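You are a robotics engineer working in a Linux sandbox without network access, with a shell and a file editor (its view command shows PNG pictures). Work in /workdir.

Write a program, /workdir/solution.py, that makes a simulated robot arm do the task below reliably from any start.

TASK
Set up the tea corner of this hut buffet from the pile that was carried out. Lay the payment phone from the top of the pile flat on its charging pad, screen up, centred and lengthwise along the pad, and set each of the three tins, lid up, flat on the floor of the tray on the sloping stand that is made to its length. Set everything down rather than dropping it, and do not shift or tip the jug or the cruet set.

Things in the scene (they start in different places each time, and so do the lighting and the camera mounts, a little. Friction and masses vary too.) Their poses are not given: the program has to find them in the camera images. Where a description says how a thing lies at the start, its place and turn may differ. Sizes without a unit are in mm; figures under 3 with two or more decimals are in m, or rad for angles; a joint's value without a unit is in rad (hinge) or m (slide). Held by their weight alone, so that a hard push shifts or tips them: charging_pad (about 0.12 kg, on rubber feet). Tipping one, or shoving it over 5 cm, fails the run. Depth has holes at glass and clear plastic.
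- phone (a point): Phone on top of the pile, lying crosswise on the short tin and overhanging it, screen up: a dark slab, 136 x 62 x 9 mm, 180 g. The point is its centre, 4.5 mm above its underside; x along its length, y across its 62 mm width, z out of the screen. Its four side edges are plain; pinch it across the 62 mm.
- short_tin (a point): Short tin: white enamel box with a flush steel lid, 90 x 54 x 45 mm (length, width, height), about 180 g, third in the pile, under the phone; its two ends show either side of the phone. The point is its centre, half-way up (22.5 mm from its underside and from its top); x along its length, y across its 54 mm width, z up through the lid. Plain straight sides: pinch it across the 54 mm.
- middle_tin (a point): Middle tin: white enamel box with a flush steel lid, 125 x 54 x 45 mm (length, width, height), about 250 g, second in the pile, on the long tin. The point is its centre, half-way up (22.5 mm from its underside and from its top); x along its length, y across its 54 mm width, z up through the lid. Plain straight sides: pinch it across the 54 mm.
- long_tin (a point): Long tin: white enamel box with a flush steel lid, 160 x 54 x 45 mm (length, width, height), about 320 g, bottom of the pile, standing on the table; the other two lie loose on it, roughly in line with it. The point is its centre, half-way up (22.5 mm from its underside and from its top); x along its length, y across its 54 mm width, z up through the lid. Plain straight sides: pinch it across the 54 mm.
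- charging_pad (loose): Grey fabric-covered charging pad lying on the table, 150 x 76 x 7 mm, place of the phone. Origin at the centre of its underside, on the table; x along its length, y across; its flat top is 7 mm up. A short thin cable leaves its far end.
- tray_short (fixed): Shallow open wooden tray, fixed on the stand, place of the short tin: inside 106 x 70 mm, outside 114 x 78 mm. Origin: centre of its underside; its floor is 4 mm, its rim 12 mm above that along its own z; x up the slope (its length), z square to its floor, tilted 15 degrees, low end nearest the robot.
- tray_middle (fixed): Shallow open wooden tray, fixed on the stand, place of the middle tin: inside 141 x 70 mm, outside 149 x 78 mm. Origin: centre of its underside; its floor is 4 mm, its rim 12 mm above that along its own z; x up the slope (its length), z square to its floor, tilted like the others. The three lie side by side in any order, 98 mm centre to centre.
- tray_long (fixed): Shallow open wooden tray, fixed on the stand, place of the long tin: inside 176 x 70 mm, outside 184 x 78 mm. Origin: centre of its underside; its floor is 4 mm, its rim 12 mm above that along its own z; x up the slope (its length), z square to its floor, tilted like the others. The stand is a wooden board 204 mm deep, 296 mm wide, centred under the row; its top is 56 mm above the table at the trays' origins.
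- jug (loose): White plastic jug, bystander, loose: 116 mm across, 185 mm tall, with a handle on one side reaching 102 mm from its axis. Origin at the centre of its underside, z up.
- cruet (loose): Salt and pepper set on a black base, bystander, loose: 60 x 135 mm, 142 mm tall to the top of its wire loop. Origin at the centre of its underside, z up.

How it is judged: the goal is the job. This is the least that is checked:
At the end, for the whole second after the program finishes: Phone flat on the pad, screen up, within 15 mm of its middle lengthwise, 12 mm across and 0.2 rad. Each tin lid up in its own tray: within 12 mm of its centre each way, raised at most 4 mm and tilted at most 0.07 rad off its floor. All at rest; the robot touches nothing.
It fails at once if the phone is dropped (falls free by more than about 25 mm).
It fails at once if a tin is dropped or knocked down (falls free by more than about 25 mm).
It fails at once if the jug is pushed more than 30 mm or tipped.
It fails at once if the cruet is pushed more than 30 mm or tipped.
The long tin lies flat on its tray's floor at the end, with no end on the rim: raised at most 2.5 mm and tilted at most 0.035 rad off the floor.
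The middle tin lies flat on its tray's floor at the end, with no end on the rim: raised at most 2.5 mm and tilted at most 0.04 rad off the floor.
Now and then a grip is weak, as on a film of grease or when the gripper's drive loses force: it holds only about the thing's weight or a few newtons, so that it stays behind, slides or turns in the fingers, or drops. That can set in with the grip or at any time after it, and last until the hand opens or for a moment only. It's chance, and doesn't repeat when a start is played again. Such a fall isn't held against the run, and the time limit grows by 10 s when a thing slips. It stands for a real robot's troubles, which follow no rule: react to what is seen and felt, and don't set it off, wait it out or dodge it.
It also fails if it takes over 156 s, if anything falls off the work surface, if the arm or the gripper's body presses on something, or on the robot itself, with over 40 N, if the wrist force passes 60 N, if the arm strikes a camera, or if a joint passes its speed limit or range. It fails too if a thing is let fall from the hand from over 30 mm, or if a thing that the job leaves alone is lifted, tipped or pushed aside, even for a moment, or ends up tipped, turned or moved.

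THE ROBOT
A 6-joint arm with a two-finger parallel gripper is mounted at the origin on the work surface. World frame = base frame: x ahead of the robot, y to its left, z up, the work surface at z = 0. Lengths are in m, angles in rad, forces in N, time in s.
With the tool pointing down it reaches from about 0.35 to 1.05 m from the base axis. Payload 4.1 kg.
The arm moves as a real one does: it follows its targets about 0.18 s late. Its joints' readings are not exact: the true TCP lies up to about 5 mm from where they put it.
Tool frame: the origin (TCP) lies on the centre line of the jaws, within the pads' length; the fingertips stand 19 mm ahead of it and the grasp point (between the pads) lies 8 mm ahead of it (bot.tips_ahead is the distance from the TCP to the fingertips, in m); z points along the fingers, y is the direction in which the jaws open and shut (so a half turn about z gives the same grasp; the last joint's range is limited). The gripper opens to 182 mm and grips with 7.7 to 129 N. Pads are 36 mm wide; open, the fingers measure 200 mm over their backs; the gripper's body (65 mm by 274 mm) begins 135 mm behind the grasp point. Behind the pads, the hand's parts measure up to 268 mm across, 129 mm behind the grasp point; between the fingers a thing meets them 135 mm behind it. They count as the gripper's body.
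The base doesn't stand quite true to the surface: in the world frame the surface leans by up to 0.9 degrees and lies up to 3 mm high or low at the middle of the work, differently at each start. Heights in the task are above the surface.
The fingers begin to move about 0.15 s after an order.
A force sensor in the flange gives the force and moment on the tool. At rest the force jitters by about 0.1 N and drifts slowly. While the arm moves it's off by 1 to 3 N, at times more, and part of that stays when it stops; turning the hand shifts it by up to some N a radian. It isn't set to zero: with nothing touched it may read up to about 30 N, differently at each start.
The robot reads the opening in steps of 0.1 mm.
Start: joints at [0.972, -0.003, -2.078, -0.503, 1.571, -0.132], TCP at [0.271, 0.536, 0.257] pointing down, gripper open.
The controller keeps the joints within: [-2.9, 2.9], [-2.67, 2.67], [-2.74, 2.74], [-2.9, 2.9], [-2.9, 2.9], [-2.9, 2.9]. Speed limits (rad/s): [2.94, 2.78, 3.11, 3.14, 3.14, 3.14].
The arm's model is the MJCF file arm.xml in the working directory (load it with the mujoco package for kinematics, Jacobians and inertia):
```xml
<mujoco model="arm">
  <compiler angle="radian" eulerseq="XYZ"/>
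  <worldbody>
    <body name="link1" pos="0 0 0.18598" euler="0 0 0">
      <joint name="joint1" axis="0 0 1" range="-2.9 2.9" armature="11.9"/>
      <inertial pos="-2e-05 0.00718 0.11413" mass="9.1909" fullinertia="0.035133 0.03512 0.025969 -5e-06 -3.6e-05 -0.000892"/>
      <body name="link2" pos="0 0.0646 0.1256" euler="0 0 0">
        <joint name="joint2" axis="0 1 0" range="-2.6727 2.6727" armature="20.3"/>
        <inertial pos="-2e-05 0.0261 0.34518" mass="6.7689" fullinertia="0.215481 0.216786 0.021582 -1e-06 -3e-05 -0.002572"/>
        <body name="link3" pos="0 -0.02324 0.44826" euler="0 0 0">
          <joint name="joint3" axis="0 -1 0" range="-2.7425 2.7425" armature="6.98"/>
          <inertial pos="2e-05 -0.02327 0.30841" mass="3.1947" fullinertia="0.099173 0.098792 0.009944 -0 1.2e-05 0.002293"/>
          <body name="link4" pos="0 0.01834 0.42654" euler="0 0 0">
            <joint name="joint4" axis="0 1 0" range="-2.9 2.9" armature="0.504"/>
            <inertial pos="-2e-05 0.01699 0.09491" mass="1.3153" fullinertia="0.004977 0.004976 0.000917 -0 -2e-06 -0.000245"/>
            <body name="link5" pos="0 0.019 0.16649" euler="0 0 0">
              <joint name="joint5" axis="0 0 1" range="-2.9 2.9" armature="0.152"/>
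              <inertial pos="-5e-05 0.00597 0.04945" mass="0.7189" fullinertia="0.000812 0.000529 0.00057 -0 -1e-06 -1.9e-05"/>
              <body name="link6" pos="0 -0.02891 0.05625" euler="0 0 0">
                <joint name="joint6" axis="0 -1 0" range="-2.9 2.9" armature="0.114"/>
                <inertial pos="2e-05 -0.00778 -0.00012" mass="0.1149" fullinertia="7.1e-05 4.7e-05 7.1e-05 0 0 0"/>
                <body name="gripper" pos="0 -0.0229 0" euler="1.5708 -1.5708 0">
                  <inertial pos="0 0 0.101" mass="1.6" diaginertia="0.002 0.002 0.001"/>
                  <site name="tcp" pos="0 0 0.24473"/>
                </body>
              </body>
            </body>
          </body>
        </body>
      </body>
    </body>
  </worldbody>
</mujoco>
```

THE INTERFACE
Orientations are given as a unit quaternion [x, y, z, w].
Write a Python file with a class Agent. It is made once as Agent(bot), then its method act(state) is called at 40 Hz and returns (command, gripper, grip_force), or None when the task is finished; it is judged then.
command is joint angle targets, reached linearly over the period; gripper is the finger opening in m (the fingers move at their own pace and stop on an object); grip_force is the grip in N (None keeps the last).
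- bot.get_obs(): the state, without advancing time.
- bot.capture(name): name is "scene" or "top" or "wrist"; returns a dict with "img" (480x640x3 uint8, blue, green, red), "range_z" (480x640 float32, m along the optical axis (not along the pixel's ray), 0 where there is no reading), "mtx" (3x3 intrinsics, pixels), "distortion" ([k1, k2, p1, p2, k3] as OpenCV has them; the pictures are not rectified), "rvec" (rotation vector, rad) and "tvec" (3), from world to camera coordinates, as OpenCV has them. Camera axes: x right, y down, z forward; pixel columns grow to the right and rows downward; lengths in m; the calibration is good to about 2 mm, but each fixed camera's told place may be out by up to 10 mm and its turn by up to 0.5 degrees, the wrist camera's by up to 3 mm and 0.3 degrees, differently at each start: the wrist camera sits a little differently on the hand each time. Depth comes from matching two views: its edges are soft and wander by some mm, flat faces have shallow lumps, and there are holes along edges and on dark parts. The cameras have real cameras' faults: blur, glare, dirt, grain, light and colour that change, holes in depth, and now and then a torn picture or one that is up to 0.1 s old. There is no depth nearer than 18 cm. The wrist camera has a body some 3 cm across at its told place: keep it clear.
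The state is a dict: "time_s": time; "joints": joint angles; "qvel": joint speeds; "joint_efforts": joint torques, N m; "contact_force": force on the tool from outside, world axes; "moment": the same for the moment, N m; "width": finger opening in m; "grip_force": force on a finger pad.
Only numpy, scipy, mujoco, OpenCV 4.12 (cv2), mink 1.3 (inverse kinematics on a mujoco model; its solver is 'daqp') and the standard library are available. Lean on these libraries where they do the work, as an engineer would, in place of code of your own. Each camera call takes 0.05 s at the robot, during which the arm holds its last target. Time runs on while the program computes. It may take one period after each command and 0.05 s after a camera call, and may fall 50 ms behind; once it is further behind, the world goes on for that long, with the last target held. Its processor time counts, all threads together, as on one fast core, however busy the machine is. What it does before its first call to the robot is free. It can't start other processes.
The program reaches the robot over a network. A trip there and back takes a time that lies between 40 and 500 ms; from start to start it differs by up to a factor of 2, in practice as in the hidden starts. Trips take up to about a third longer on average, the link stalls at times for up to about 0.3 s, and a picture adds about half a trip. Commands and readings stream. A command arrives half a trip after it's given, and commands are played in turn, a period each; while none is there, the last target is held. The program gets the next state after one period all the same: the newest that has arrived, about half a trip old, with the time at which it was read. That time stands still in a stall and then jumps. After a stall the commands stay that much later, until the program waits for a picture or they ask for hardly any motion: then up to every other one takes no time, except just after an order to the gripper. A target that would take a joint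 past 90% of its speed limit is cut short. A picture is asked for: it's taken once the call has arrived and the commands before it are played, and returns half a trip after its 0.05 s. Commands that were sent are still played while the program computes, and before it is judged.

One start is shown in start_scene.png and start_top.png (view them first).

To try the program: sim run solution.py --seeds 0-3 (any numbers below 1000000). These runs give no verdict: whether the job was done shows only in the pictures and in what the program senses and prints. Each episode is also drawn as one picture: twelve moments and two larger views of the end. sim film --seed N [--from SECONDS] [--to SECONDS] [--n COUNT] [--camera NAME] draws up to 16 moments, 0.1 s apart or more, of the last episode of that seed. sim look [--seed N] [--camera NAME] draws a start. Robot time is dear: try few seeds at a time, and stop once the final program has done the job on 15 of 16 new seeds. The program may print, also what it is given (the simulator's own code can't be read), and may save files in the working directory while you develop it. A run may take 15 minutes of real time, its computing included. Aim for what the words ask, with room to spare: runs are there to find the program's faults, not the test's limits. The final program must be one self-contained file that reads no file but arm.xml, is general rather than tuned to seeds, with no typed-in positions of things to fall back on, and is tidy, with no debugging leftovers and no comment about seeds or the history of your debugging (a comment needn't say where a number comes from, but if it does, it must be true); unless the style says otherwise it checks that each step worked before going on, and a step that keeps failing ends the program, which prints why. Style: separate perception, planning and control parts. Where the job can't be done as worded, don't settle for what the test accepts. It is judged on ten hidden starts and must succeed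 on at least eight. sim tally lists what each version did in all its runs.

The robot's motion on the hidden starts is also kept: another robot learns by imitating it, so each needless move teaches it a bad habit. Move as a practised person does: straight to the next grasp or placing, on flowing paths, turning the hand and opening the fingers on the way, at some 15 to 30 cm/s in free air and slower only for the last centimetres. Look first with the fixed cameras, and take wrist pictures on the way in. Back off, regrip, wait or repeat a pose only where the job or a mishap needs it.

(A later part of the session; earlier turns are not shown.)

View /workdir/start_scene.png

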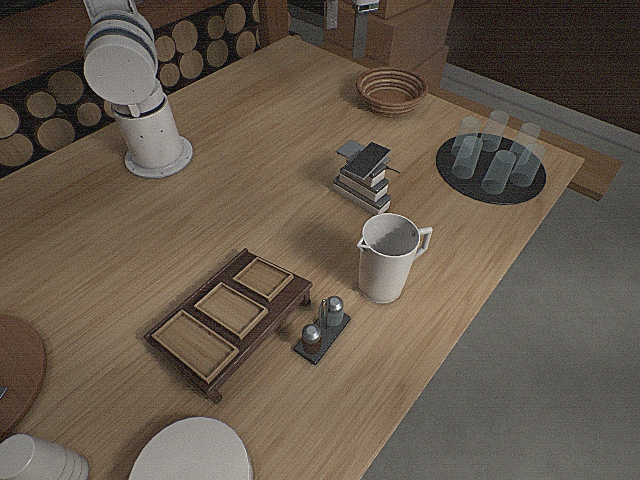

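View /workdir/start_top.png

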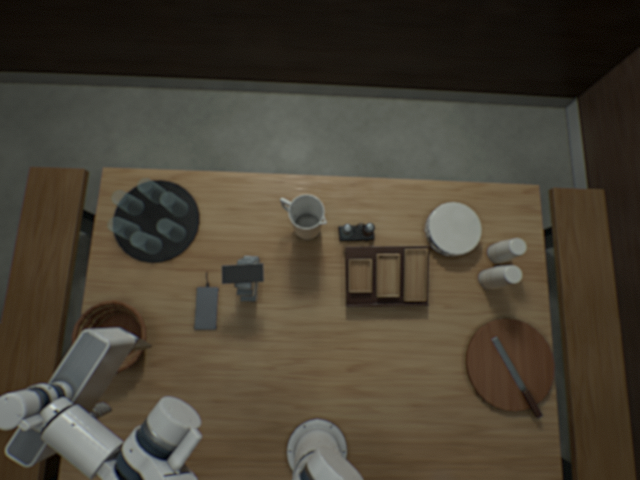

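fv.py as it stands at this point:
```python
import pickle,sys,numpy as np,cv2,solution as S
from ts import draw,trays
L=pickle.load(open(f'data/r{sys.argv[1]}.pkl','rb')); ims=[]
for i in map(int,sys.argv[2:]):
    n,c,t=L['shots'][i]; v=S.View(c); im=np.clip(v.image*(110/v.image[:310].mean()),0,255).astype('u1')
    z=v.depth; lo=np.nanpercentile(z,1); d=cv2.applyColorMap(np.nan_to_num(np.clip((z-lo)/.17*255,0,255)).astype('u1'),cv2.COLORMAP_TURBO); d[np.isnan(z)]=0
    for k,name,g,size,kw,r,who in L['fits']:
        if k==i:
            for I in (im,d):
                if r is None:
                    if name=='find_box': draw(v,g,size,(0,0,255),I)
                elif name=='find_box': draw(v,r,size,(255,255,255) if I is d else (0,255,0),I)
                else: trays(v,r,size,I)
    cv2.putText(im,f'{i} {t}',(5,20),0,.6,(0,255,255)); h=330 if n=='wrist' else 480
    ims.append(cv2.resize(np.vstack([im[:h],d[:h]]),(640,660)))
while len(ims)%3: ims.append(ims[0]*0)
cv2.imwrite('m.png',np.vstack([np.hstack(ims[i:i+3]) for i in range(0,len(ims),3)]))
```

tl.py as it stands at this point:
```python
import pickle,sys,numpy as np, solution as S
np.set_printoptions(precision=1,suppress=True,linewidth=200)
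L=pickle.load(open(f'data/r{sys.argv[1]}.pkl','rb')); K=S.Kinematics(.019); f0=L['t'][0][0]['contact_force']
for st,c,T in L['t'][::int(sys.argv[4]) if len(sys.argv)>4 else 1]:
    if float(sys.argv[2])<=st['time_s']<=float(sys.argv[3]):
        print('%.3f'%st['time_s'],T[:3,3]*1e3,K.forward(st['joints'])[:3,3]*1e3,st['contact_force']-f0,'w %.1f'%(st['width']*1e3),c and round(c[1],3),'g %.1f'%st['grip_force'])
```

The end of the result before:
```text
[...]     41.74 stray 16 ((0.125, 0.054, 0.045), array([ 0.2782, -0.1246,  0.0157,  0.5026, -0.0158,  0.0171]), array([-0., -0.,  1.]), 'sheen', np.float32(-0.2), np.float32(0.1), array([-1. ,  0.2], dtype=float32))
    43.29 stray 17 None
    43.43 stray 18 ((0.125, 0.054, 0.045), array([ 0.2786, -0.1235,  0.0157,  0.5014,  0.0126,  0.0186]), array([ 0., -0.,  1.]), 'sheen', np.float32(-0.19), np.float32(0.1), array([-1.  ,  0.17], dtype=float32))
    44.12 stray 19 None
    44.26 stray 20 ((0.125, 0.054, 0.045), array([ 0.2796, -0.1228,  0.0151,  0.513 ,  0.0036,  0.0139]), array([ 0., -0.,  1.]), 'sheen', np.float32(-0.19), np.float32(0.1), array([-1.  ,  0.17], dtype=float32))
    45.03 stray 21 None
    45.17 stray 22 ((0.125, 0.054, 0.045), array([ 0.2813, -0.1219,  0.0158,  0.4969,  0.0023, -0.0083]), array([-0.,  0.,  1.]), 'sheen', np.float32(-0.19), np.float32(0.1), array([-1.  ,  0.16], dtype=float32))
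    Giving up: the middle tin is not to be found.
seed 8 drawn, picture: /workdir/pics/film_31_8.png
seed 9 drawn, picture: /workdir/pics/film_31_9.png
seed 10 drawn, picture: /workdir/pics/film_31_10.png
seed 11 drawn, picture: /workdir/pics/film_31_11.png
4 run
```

```bash
cd /workdir; cat > pk.py <<'E'
import pickle,sys,numpy as np
for a in sys.argv[1:]:
    L=pickle.load(open(f'data/r{a}.pkl','rb')); t=np.array([x[0]['time_s'] for x in L['t']]); F=np.array([x[0]['contact_force'] for x in L['t']]); q=np.array([x[0]['joints'] for x in L['t']])
    from scipy.ndimage import median_filter,maximum_filter1d
    n=np.linalg.norm(F-median_filter(F,(121,1),mode='nearest'),axis=1); i=np.nonzero((n==maximum_filter1d(n,40))&(n>9))[0]
    print(a,'j3 %.2f'%q[:,2].min(),[(round(float(t[k]),1),int(n[k])) for k in i])
E
python pk.py 8 9 10 11; python fv.py 9 13 15 20 21 22 23; cp m.png m2.png; python fv.py 11 3 4 5 15 16 17
```

View /workdir/m2.png

View /workdir/m.png

View /workdir/pics/film_31_9.png

```text
8 j3 -2.59 [(4.2, 14), (46.9, 9), (63.5, 12)]
9 j3 -2.65 [(5.0, 17), (12.9, 43), (16.0, 14), (31.6, 25), (47.8, 11), (51.4, 17), (65.8, 11)]
10 j3 -2.64 [(3.6, 22), (10.9, 53), (31.0, 18)]
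11 j3 -2.72 [(4.2, 12), (12.6, 39), (16.8, 17), (21.4, 10), (31.9, 21)]
```

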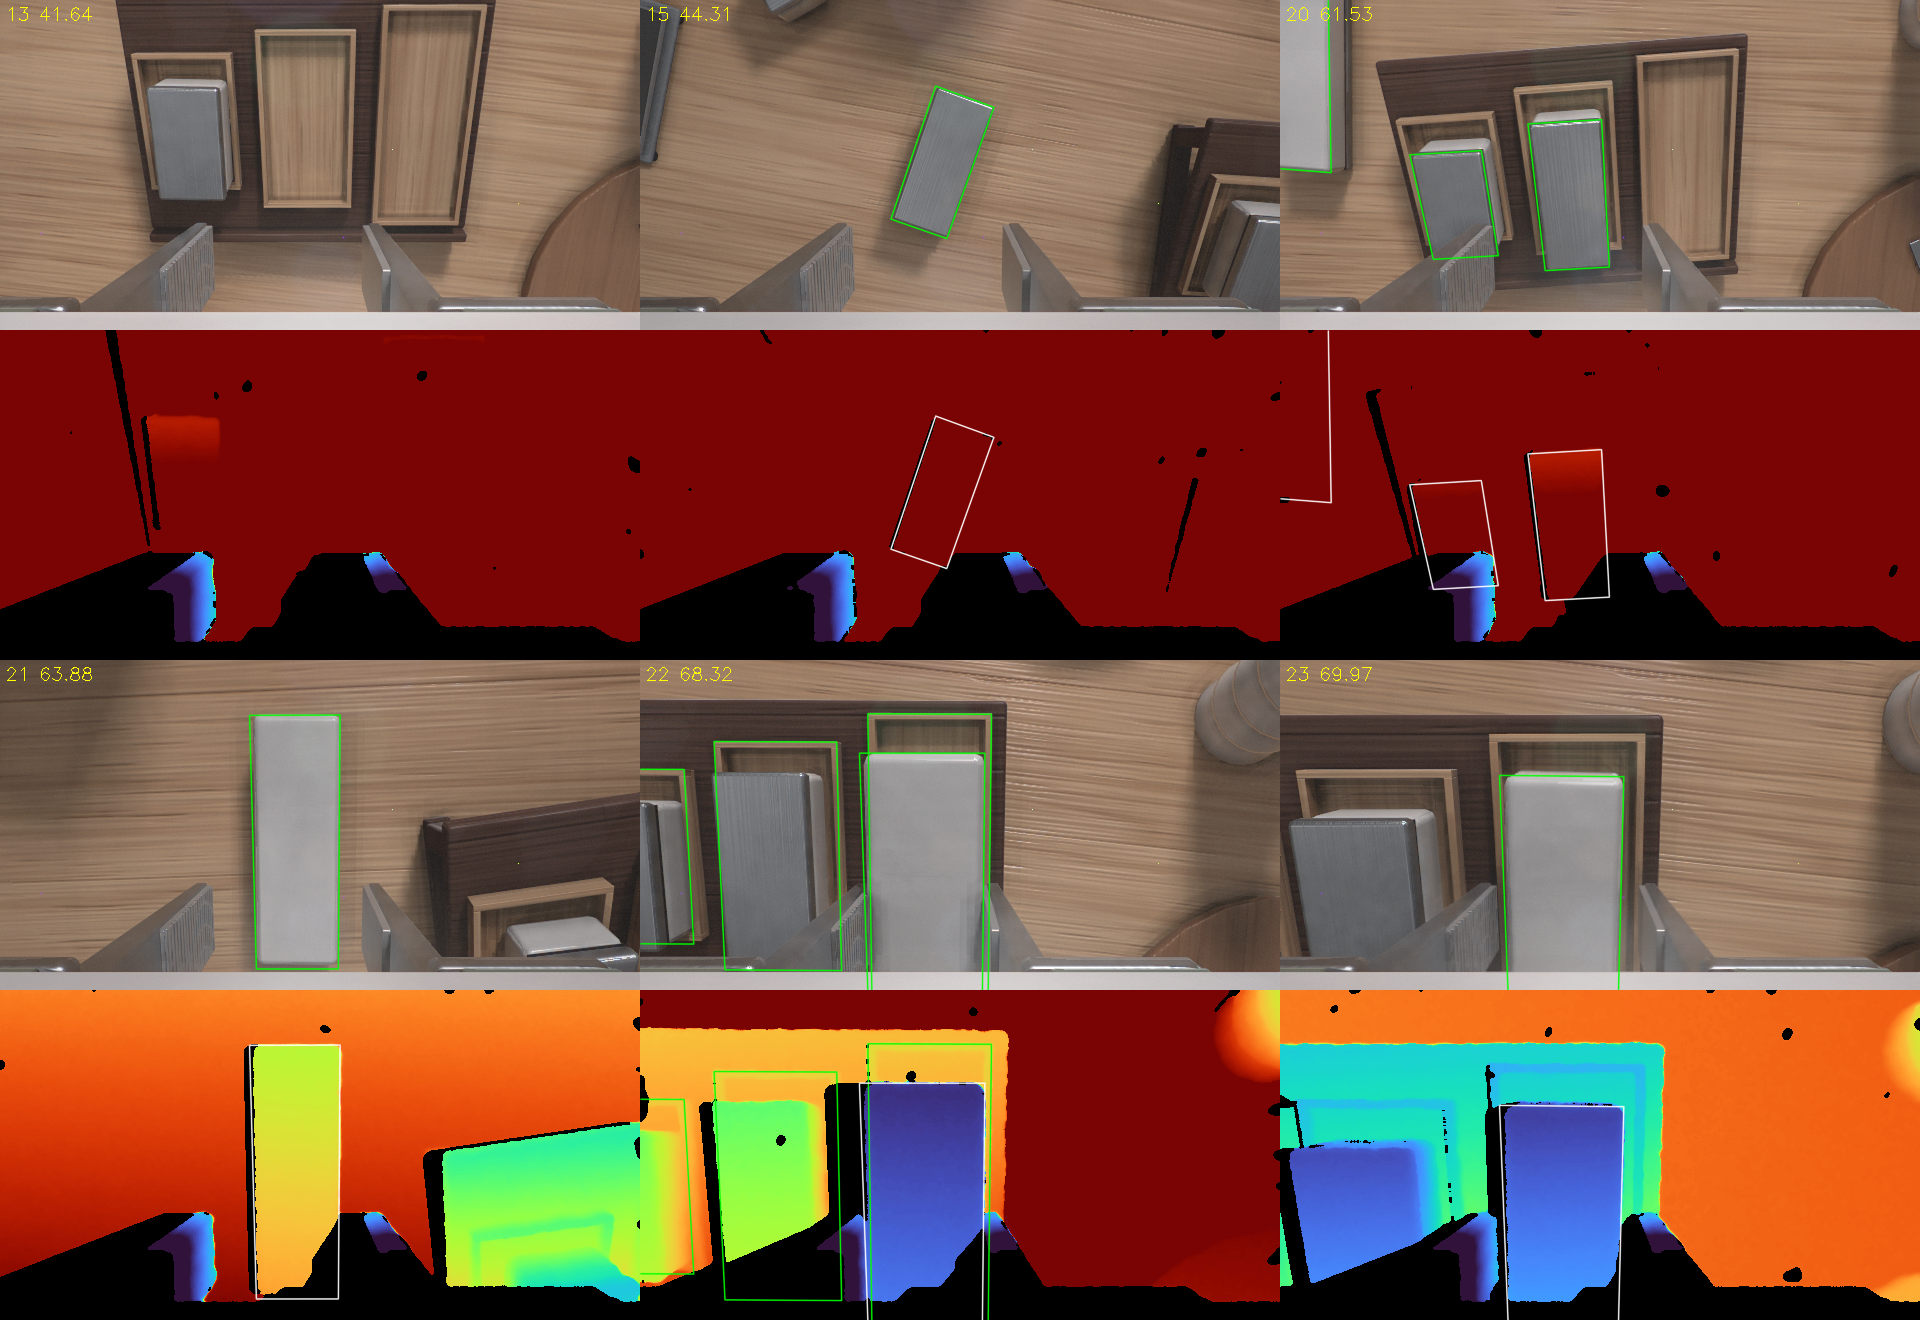

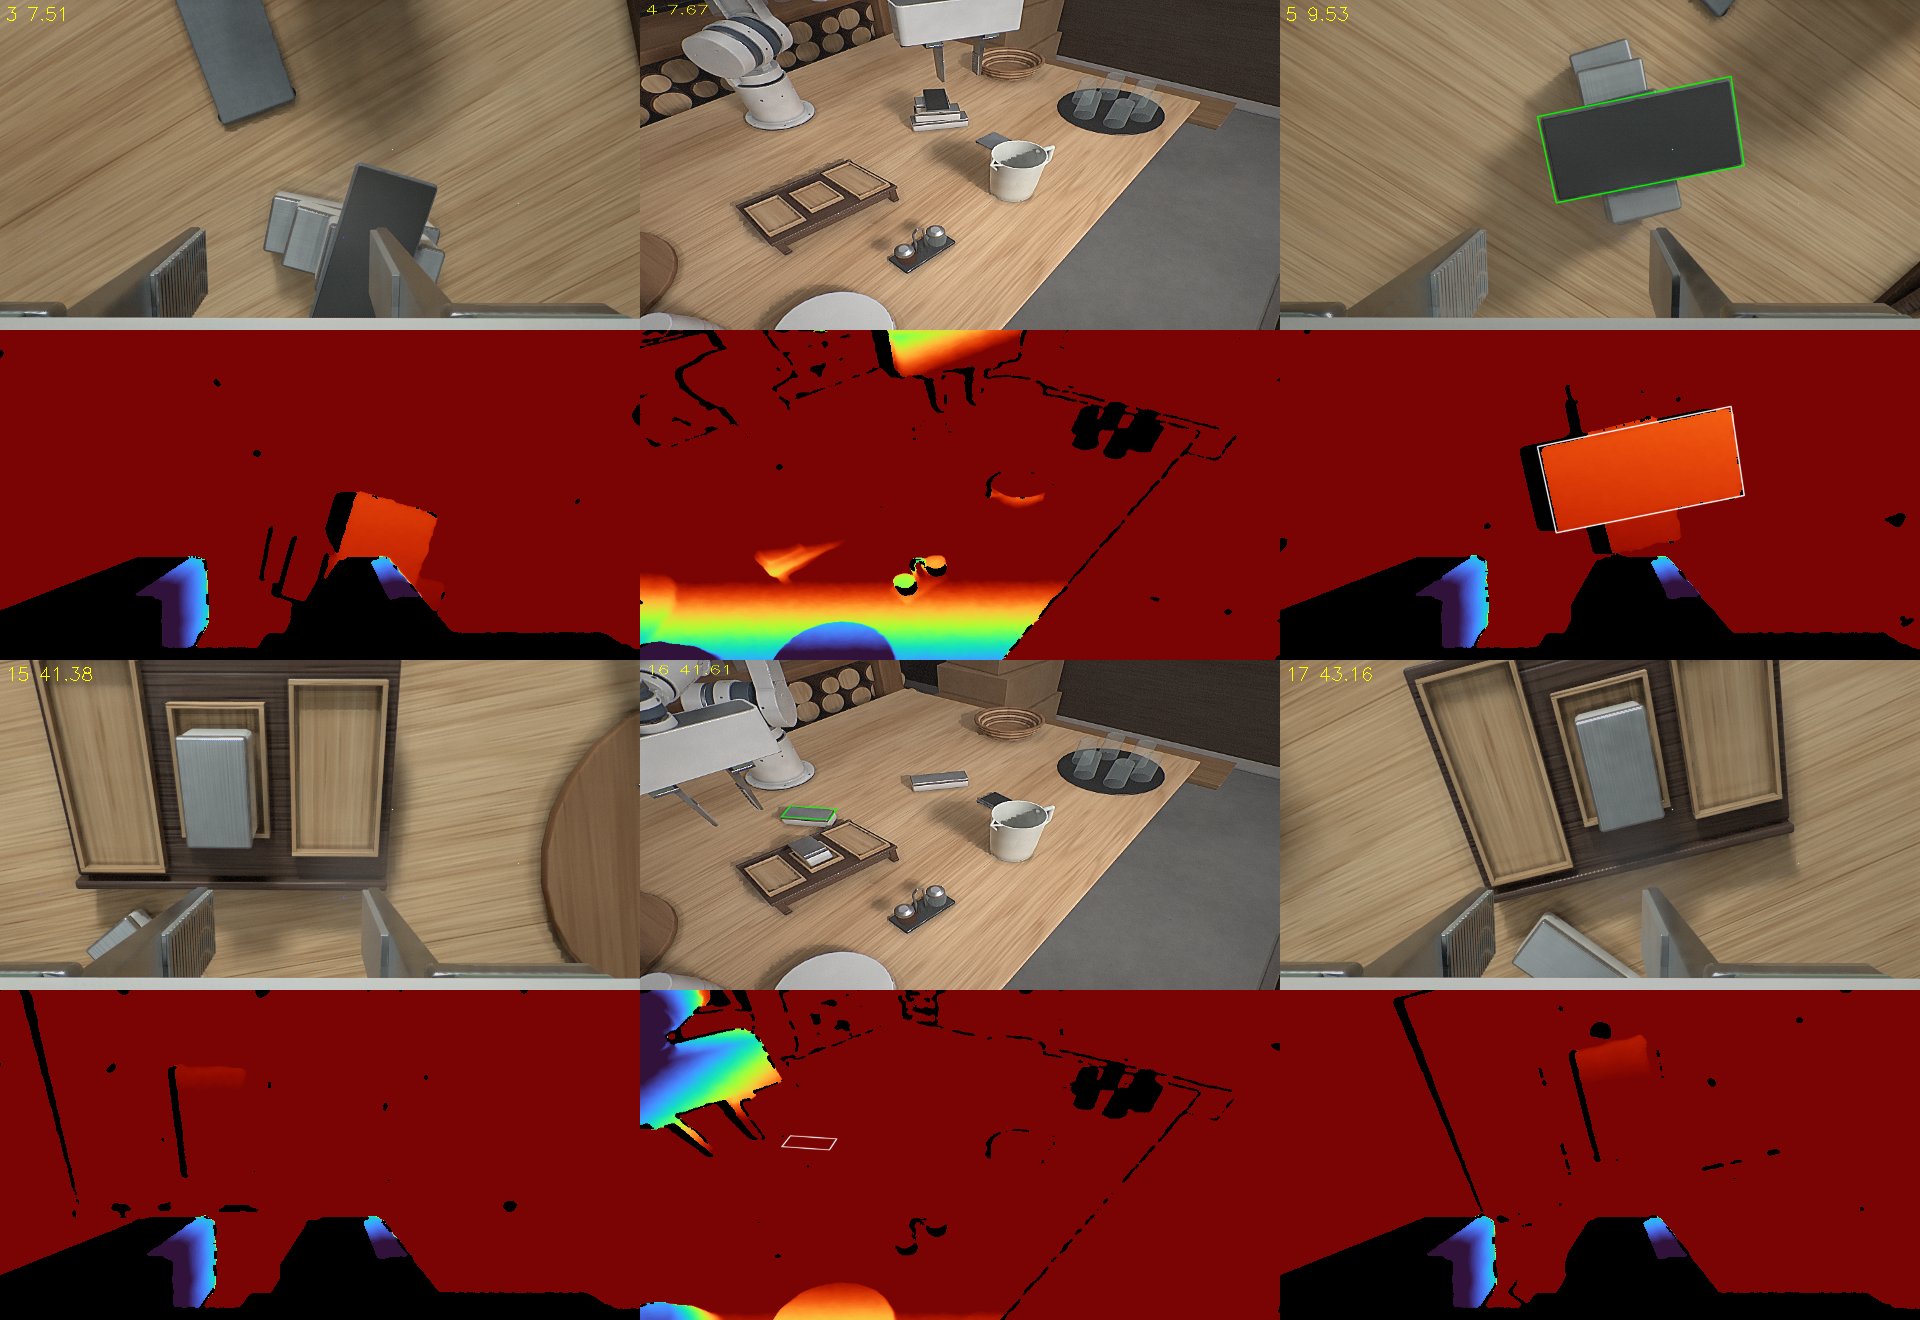

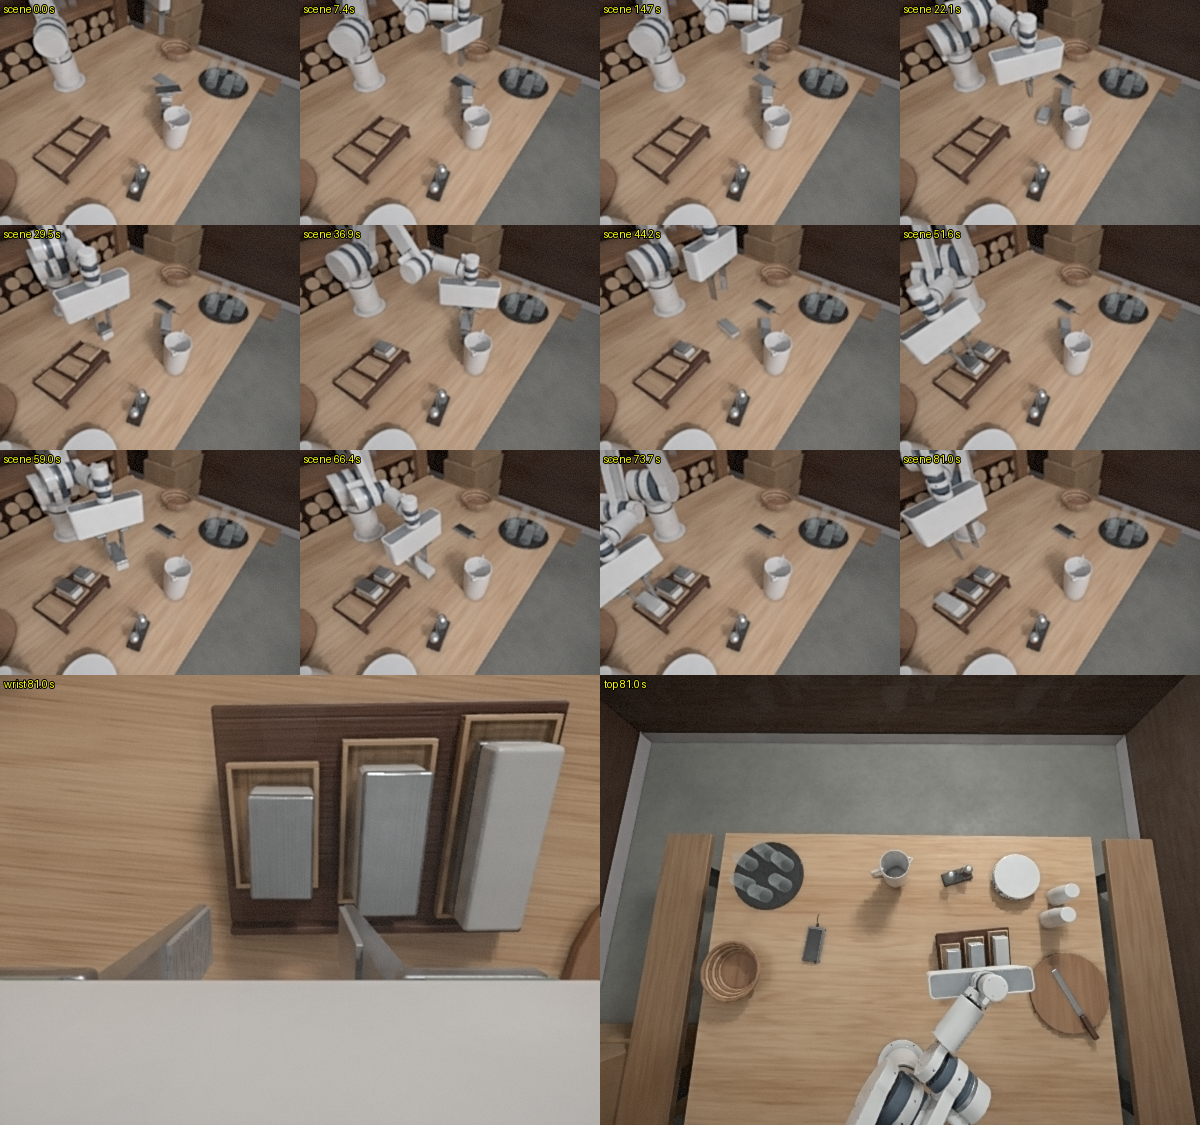

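```bash
cd /workdir; python tl.py 10 10.1 11.3 2; echo;  python tl.py 9 12.0 13.1 2; echo; python tl.py 11 11.8 12.9 2; echo; python tl.py 9 31.0 31.9 2
```

```text
10.117 [478.8 277.2  52.6] [474.3 261.8  74.1] [-0.9 -1.6  1. ] w 84.0 0.084 g 0.0
10.167 [479.5 279.6  43.9] [475.4 264.   72.6] [-0.8 -1.9  1.4] w 84.0 0.084 g 0.0
10.217 [479.7 280.7  35.4] [476.7 267.   70. ] [-0.8 -1.4  1. ] w 84.0 0.084 g 0.0
10.267 [479.7 281.   27.8] [478.1 270.6  66.1] [-1.3 -1.6  1.9] w 84.0 0.084 g 0.0
10.317 [479.5 281.1  21.4] [479.4 274.2  60.5] [-0.4 -0.7  1.9] w 84.0 0.084 g 0.0
10.367 [479.4 281.1  16.2] [479.7 277.   53. ] [ 1.9 -0.5  1.1] w 84.0 0.084 g 0.0
10.417 [479.4 281.1  12.1] [479.1 278.8  44.5] [ 0.6 -0.8 -0.2] w 84.0 0.084 g 0.0
10.467 [479.3 281.1   9. ] [479.  280.   36.3] [ 0.1 -1.7 -0.2] w 84.0 0.084 g 0.0
10.508 [479.3 281.1   6.8] [479.2 280.6  30.1] [-0.1 -1.6 -0.6] w 84.0 0.084 g 0.0
10.567 [479.2 281.1   5.2] [479.6 281.   22.5] [ 0.2 -1.  -1.2] w 84.0 0.084 g 0.0
10.617 [479.2 281.1   4.2] [480.  281.2  17.3] [-0.2 -0.9 -0.7] w 84.0 0.084 g 0.0
10.667 [479.2 281.1   3.7] [480.3 281.3  13. ] [-0.1 -0.9 -0.1] w 84.0 0.084 g 0.0
10.708 [479.2 281.1   3.5] [480.  281.2  10. ] [ 0.  -1.1  0. ] w 84.0 0.084 g 0.0
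10.767 [479.2 281.1   3.5] [479.  280.8   6.6] [-0.5 -1.3  0.6] w 84.0 0.084 g 0.0
10.817 [479.2 281.1   3.5] [478.3 280.5   4.7] [-0.4 -1.1  0.4] w 84.0 0.084 g 0.0
10.867 [479.2 281.1   3.5] [478.3 280.5   3.9] [-25.   -9.   36.9] w 84.0 0.084 g 18.3
10.917 [479.2 281.1   4.4] [478.4 280.6   3.9] [-31.1 -11.3  41.2] w 83.7 0.084 g 20.1
10.967 [479.2 281.1   4.9] [478.5 280.6   3.9] [-28.3 -10.8  34.5] w 83.7 0.0 g 16.6
11.017 [479.2 281.1   4.9] [478.5 280.6   3.9] [-28.8 -11.2  33.3] w 83.7 0.0 g 16.2
11.058 [479.2 281.1   4.9] [478.5 280.6   3.9] [-28.7 -11.1  33.2] w 83.7 0.0 g 16.2
11.117 [479.2 281.1   4.9] [478.5 280.6   3.9] [-28.9 -11.3  33.4] w 83.7 0.0 g 16.2
11.167 [479.2 281.1   4.9] [478.5 280.6   3.9] [-28.5 -11.   33.4] w 83.7 0.0 g 16.2
11.208 [479.2 281.1   4.9] [478.8 280.6   4. ] [ 6.4 -4.6  5.8] w 82.0 0.0 g 1.8
11.267 [479.2 281.1   4.9] [478.7 280.6   4. ] [ 3.1 -1.4  4.8] w 72.2 0.0 g 2.1

12.008 [469.2 348.4   7.3] [473.2 343.5  22.6] [-3.4 -4.1 -0.6] w 84.0 0.084 g 0.0
12.058 [469.3 348.4   6.8] [473.5 343.6  17.7] [-4.  -4.  -1.9] w 84.0 0.084 g 0.0
12.100 [469.3 348.5   6.5] [473.9 343.8  14.6] [-4.2 -3.  -1.5] w 84.0 0.084 g 0.0
12.158 [469.3 348.5   6.5] [474.4 344.6  11.8] [-3.9 -3.6 -1.7] w 84.0 0.084 g 0.0
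12.208 [469.3 348.5   6.5] [474.4 345.7  10.3] [-4.  -4.2 -1. ] w 84.0 0.084 g 0.0
12.258 [469.3 348.5   6.5] [474.  346.6   9.3] [-3.5 -4.4 -1.4] w 84.0 0.084 g 0.0
12.308 [469.3 348.5   6.2] [473.6 347.4   8.8] [-3.7 -3.6 -0.9] w 84.0 0.084 g 0.0
12.358 [469.3 348.6   5.9] [473.4 348.2   8.7] [-3.8 -3.5 -0.4] w 84.0 0.084 g 0.0
12.408 [469.3 348.6   5.6] [473.2 348.7   8.8] [-4.  -3.3 -0.8] w 84.0 0.084 g 0.0
12.458 [469.3 348.7   5.3] [473.1 349.2   8.9] [-3.7 -3.6 -0.7] w 84.0 0.084 g 0.0
12.508 [469.3 348.7   5. ] [472.9 349.5   8.9] [-3.7 -4.  -0.7] w 84.0 0.084 g 0.0
12.558 [469.3 348.8   4.7] [472.8 349.7   8.7] [-3.5 -3.8 -0.9] w 84.0 0.084 g 0.0
12.608 [469.3 348.8   4.4] [472.6 349.8   8.3] [-3.7 -3.6 -1.1] w 84.0 0.084 g 0.0
12.658 [469.3 348.9   4.1] [472.4 349.9   7.8] [-3.5 -3.7 -0.7] w 84.0 0.084 g 0.0
12.708 [469.3 348.9   3.9] [472.3 349.9   7.4] [-2.7 -4.1  0.9] w 84.0 0.084 g 1.1
12.758 [469.3 348.7   5.1] [472.4 349.9   7.2] [-7.5 -8.1 11.4] w 84.0 0.084 g 6.1
12.808 [469.2 348.3   7.9] [472.5 350.    7.1] [-14.  -12.5  23.2] w 84.0 0.084 g 11.8
12.858 [469.2 348.3   7.9] [472.6 350.    7. ] [-19.5 -16.6  32.4] w 84.1 0.0 g 16.4
12.908 [469.2 348.3   7.9] [472.6 350.    6.9] [-21.6 -17.7  36. ] w 84.1 0.0 g 18.1
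12.958 [469.2 348.3   7.9] [472.5 350.    7. ] [-13.8 -13.5  35.2] w 84.1 0.0 g 17.9
13.008 [469.2 348.3   7.9] [472.4 349.9   7.2] [-4.1 -8.2 10.8] w 84.1 0.0 g 5.8
13.058 [469.2 348.3   7.9] [472.2 350.    7.6] [-3.2 -3.6  0.4] w 84.0 0.0 g 0.2

11.833 [413.  232.2 187.6] [404.5 240.5 199.1] [-2.3  4.8  0.7] w 84.0 0.084 g 0.0
11.883 [416.4 229.  180.6] [405.7 240.  198.7] [-3.3  4.8  0.2] w 84.0 0.084 g 0.0
11.933 [418.9 226.6 172.2] [407.9 239.  198.1] [-3.7  5.2  0.3] w 84.0 0.084 g 0.0
11.983 [420.3 225.2 163.4] [410.9 237.5 196.5] [-2.3  6.   1.9] w 84.0 0.084 g 0.0
12.033 [420.8 224.6 155.2] [413.5 235.1 192.5] [-2.7  5.7  2.7] w 84.0 0.084 g 0.0
12.083 [420.9 224.4 148.1] [415.7 232.2 186.4] [-2.1  4.5  2.5] w 84.0 0.084 g 0.0
12.133 [420.9 224.3 142.3] [417.7 229.5 179.1] [-1.8  4.9  2.1] w 84.0 0.084 g 0.0
12.175 [420.9 224.2 137.6] [419.  227.7 172.4] [-2.3  5.1  0.7] w 84.0 0.084 g 0.0
12.225 [420.9 224.1 134. ] [420.  225.9 164.2] [-1.9  3.6  0.7] w 84.0 0.084 g 0.0
12.283 [420.9 224.1 131.2] [420.3 224.6 154.9] [-2.3  3.8  0.5] w 84.0 0.084 g 0.0
12.333 [420.9 224.  129.3] [420.2 224.  147.8] [-1.9  3.9 -0.3] w 84.0 0.084 g 0.0
12.383 [420.9 224.  128. ] [419.9 223.7 141.7] [-2.5  4.5 -0. ] w 84.0 0.084 g 0.0
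12.433 [420.9 224.  127.2] [419.7 223.5 136.8] [-2.2  4.9 -0.4] w 84.0 0.084 g 0.0
12.483 [420.9 224.  126.9] [419.5 223.4 132.9] [-2.4  4.6  0.2] w 84.0 0.084 g 0.0
12.533 [420.9 224.  126.8] [419.1 223.3 129.8] [-2.9  4.   0.6] w 84.0 0.084 g 0.0
12.583 [420.9 224.  126.8] [418.7 223.1 127.4] [-2.   4.2 -0.1] w 84.0 0.084 g 0.0
12.625 [420.9 224.  127.1] [419.2 223.3 126.8] [-10.9  -0.2  38.5] w 84.1 0.084 g 19.2
12.683 [420.9 224.  127.8] [420.5 223.7 127.1] [-6.3  2.2 17.8] w 84.1 0.084 g 9.0
12.733 [420.9 224.  127.8] [420.9 223.9 127.2] [-6.2  2.3 17.4] w 84.1 0.0 g 8.7
12.783 [420.9 224.  127.8] [420.9 223.9 127.2] [-6.4  2.4 16.3] w 84.1 0.0 g 8.1
12.825 [420.9 224.  127.8] [420.9 223.9 127.2] [-5.8  2.4 16.3] w 84.1 0.0 g 8.2
12.883 [420.9 224.  127.8] [421.  223.9 127.2] [-5.8  2.5 16.4] w 84.1 0.0 g 8.2

31.025 [ 418.6 -186.7   99.6] [ 402.4 -190.5  134.6] [-2.8 -2.9  0.1] w 54.0 0.0 g 17.0
31.075 [ 420.  -186.6   94.4] [ 406.3 -190.1  129.3] [-3.4 -2.5 -0.6] w 54.0 0.0 g 17.0
31.125 [ 421.  -186.5   90.4] [ 410.  -189.8  123. ] [-3.2 -3.5 -1.4] w 54.0 0.0 g 17.0
31.175 [ 421.8 -186.4   87.3] [ 413.7 -189.9  116.6] [-3.6 -2.9 -1.9] w 54.0 0.0 g 17.0
31.225 [ 422.3 -186.4   85. ] [ 416.8 -190.1  110.3] [-2.4 -2.7 -1.3] w 54.0 0.0 g 17.0
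31.275 [ 422.8 -186.4   83.5] [ 418.7 -189.8  103.8] [-3.  -3.1 -1.8] w 54.0 0.0 g 17.0
31.325 [ 423.  -186.3   82.5] [ 419.7 -189.2   97.8] [-3.4 -2.7 -1.9] w 54.0 0.0 g 17.0
31.375 [ 423.1 -186.3   81.9] [ 420.3 -188.7   92.8] [-3.2 -3.1 -2.3] w 54.0 0.0 g 17.0
31.425 [ 423.2 -186.3   81.7] [ 421.  -188.4   88.9] [-3.9 -3.5 -2.1] w 54.0 0.0 g 17.0
31.475 [ 423.2 -186.3   81.7] [ 421.7 -188.1   86.2] [-3.3 -3.5 -2. ] w 54.0 0.0 g 17.0
31.525 [ 423.2 -186.3   81.7] [ 422.5 -187.8   84.4] [-3.3 -2.9 -2. ] w 54.0 0.0 g 17.0
31.575 [ 423.2 -186.3   81.7] [ 423.2 -187.6   83.4] [-12.4  -1.1  16.2] w 54.0 0.0 g 17.0
31.625 [ 422.8 -186.4   83.4] [ 424.3 -187.9   83.6] [-11.6  -2.   17.8] w 54.0 0.0 g 17.0
31.675 [ 422.6 -186.4   84.2] [ 424.9 -188.1   83.7] [-10.8  -1.7  13.4] w 54.0 0.076 g 17.0
31.725 [ 422.6 -186.4   84.2] [ 425.  -188.3   83.8] [-8.1 -2.   8.6] w 54.0 0.076 g 17.0
31.775 [ 422.6 -186.4   84.2] [ 425.1 -188.3   83.8] [-8.  -2.2  7.7] w 54.0 0.076 g 17.0
31.825 [ 422.6 -186.4   84.2] [ 425.  -188.3   83.8] [-8.  -2.3  8. ] w 54.0 0.076 g 17.0
31.875 [ 422.6 -186.4   84.2] [ 425.1 -188.3   83.9] [-5.3 -3.1  1.1] w 54.0 0.076 g 17.0
```

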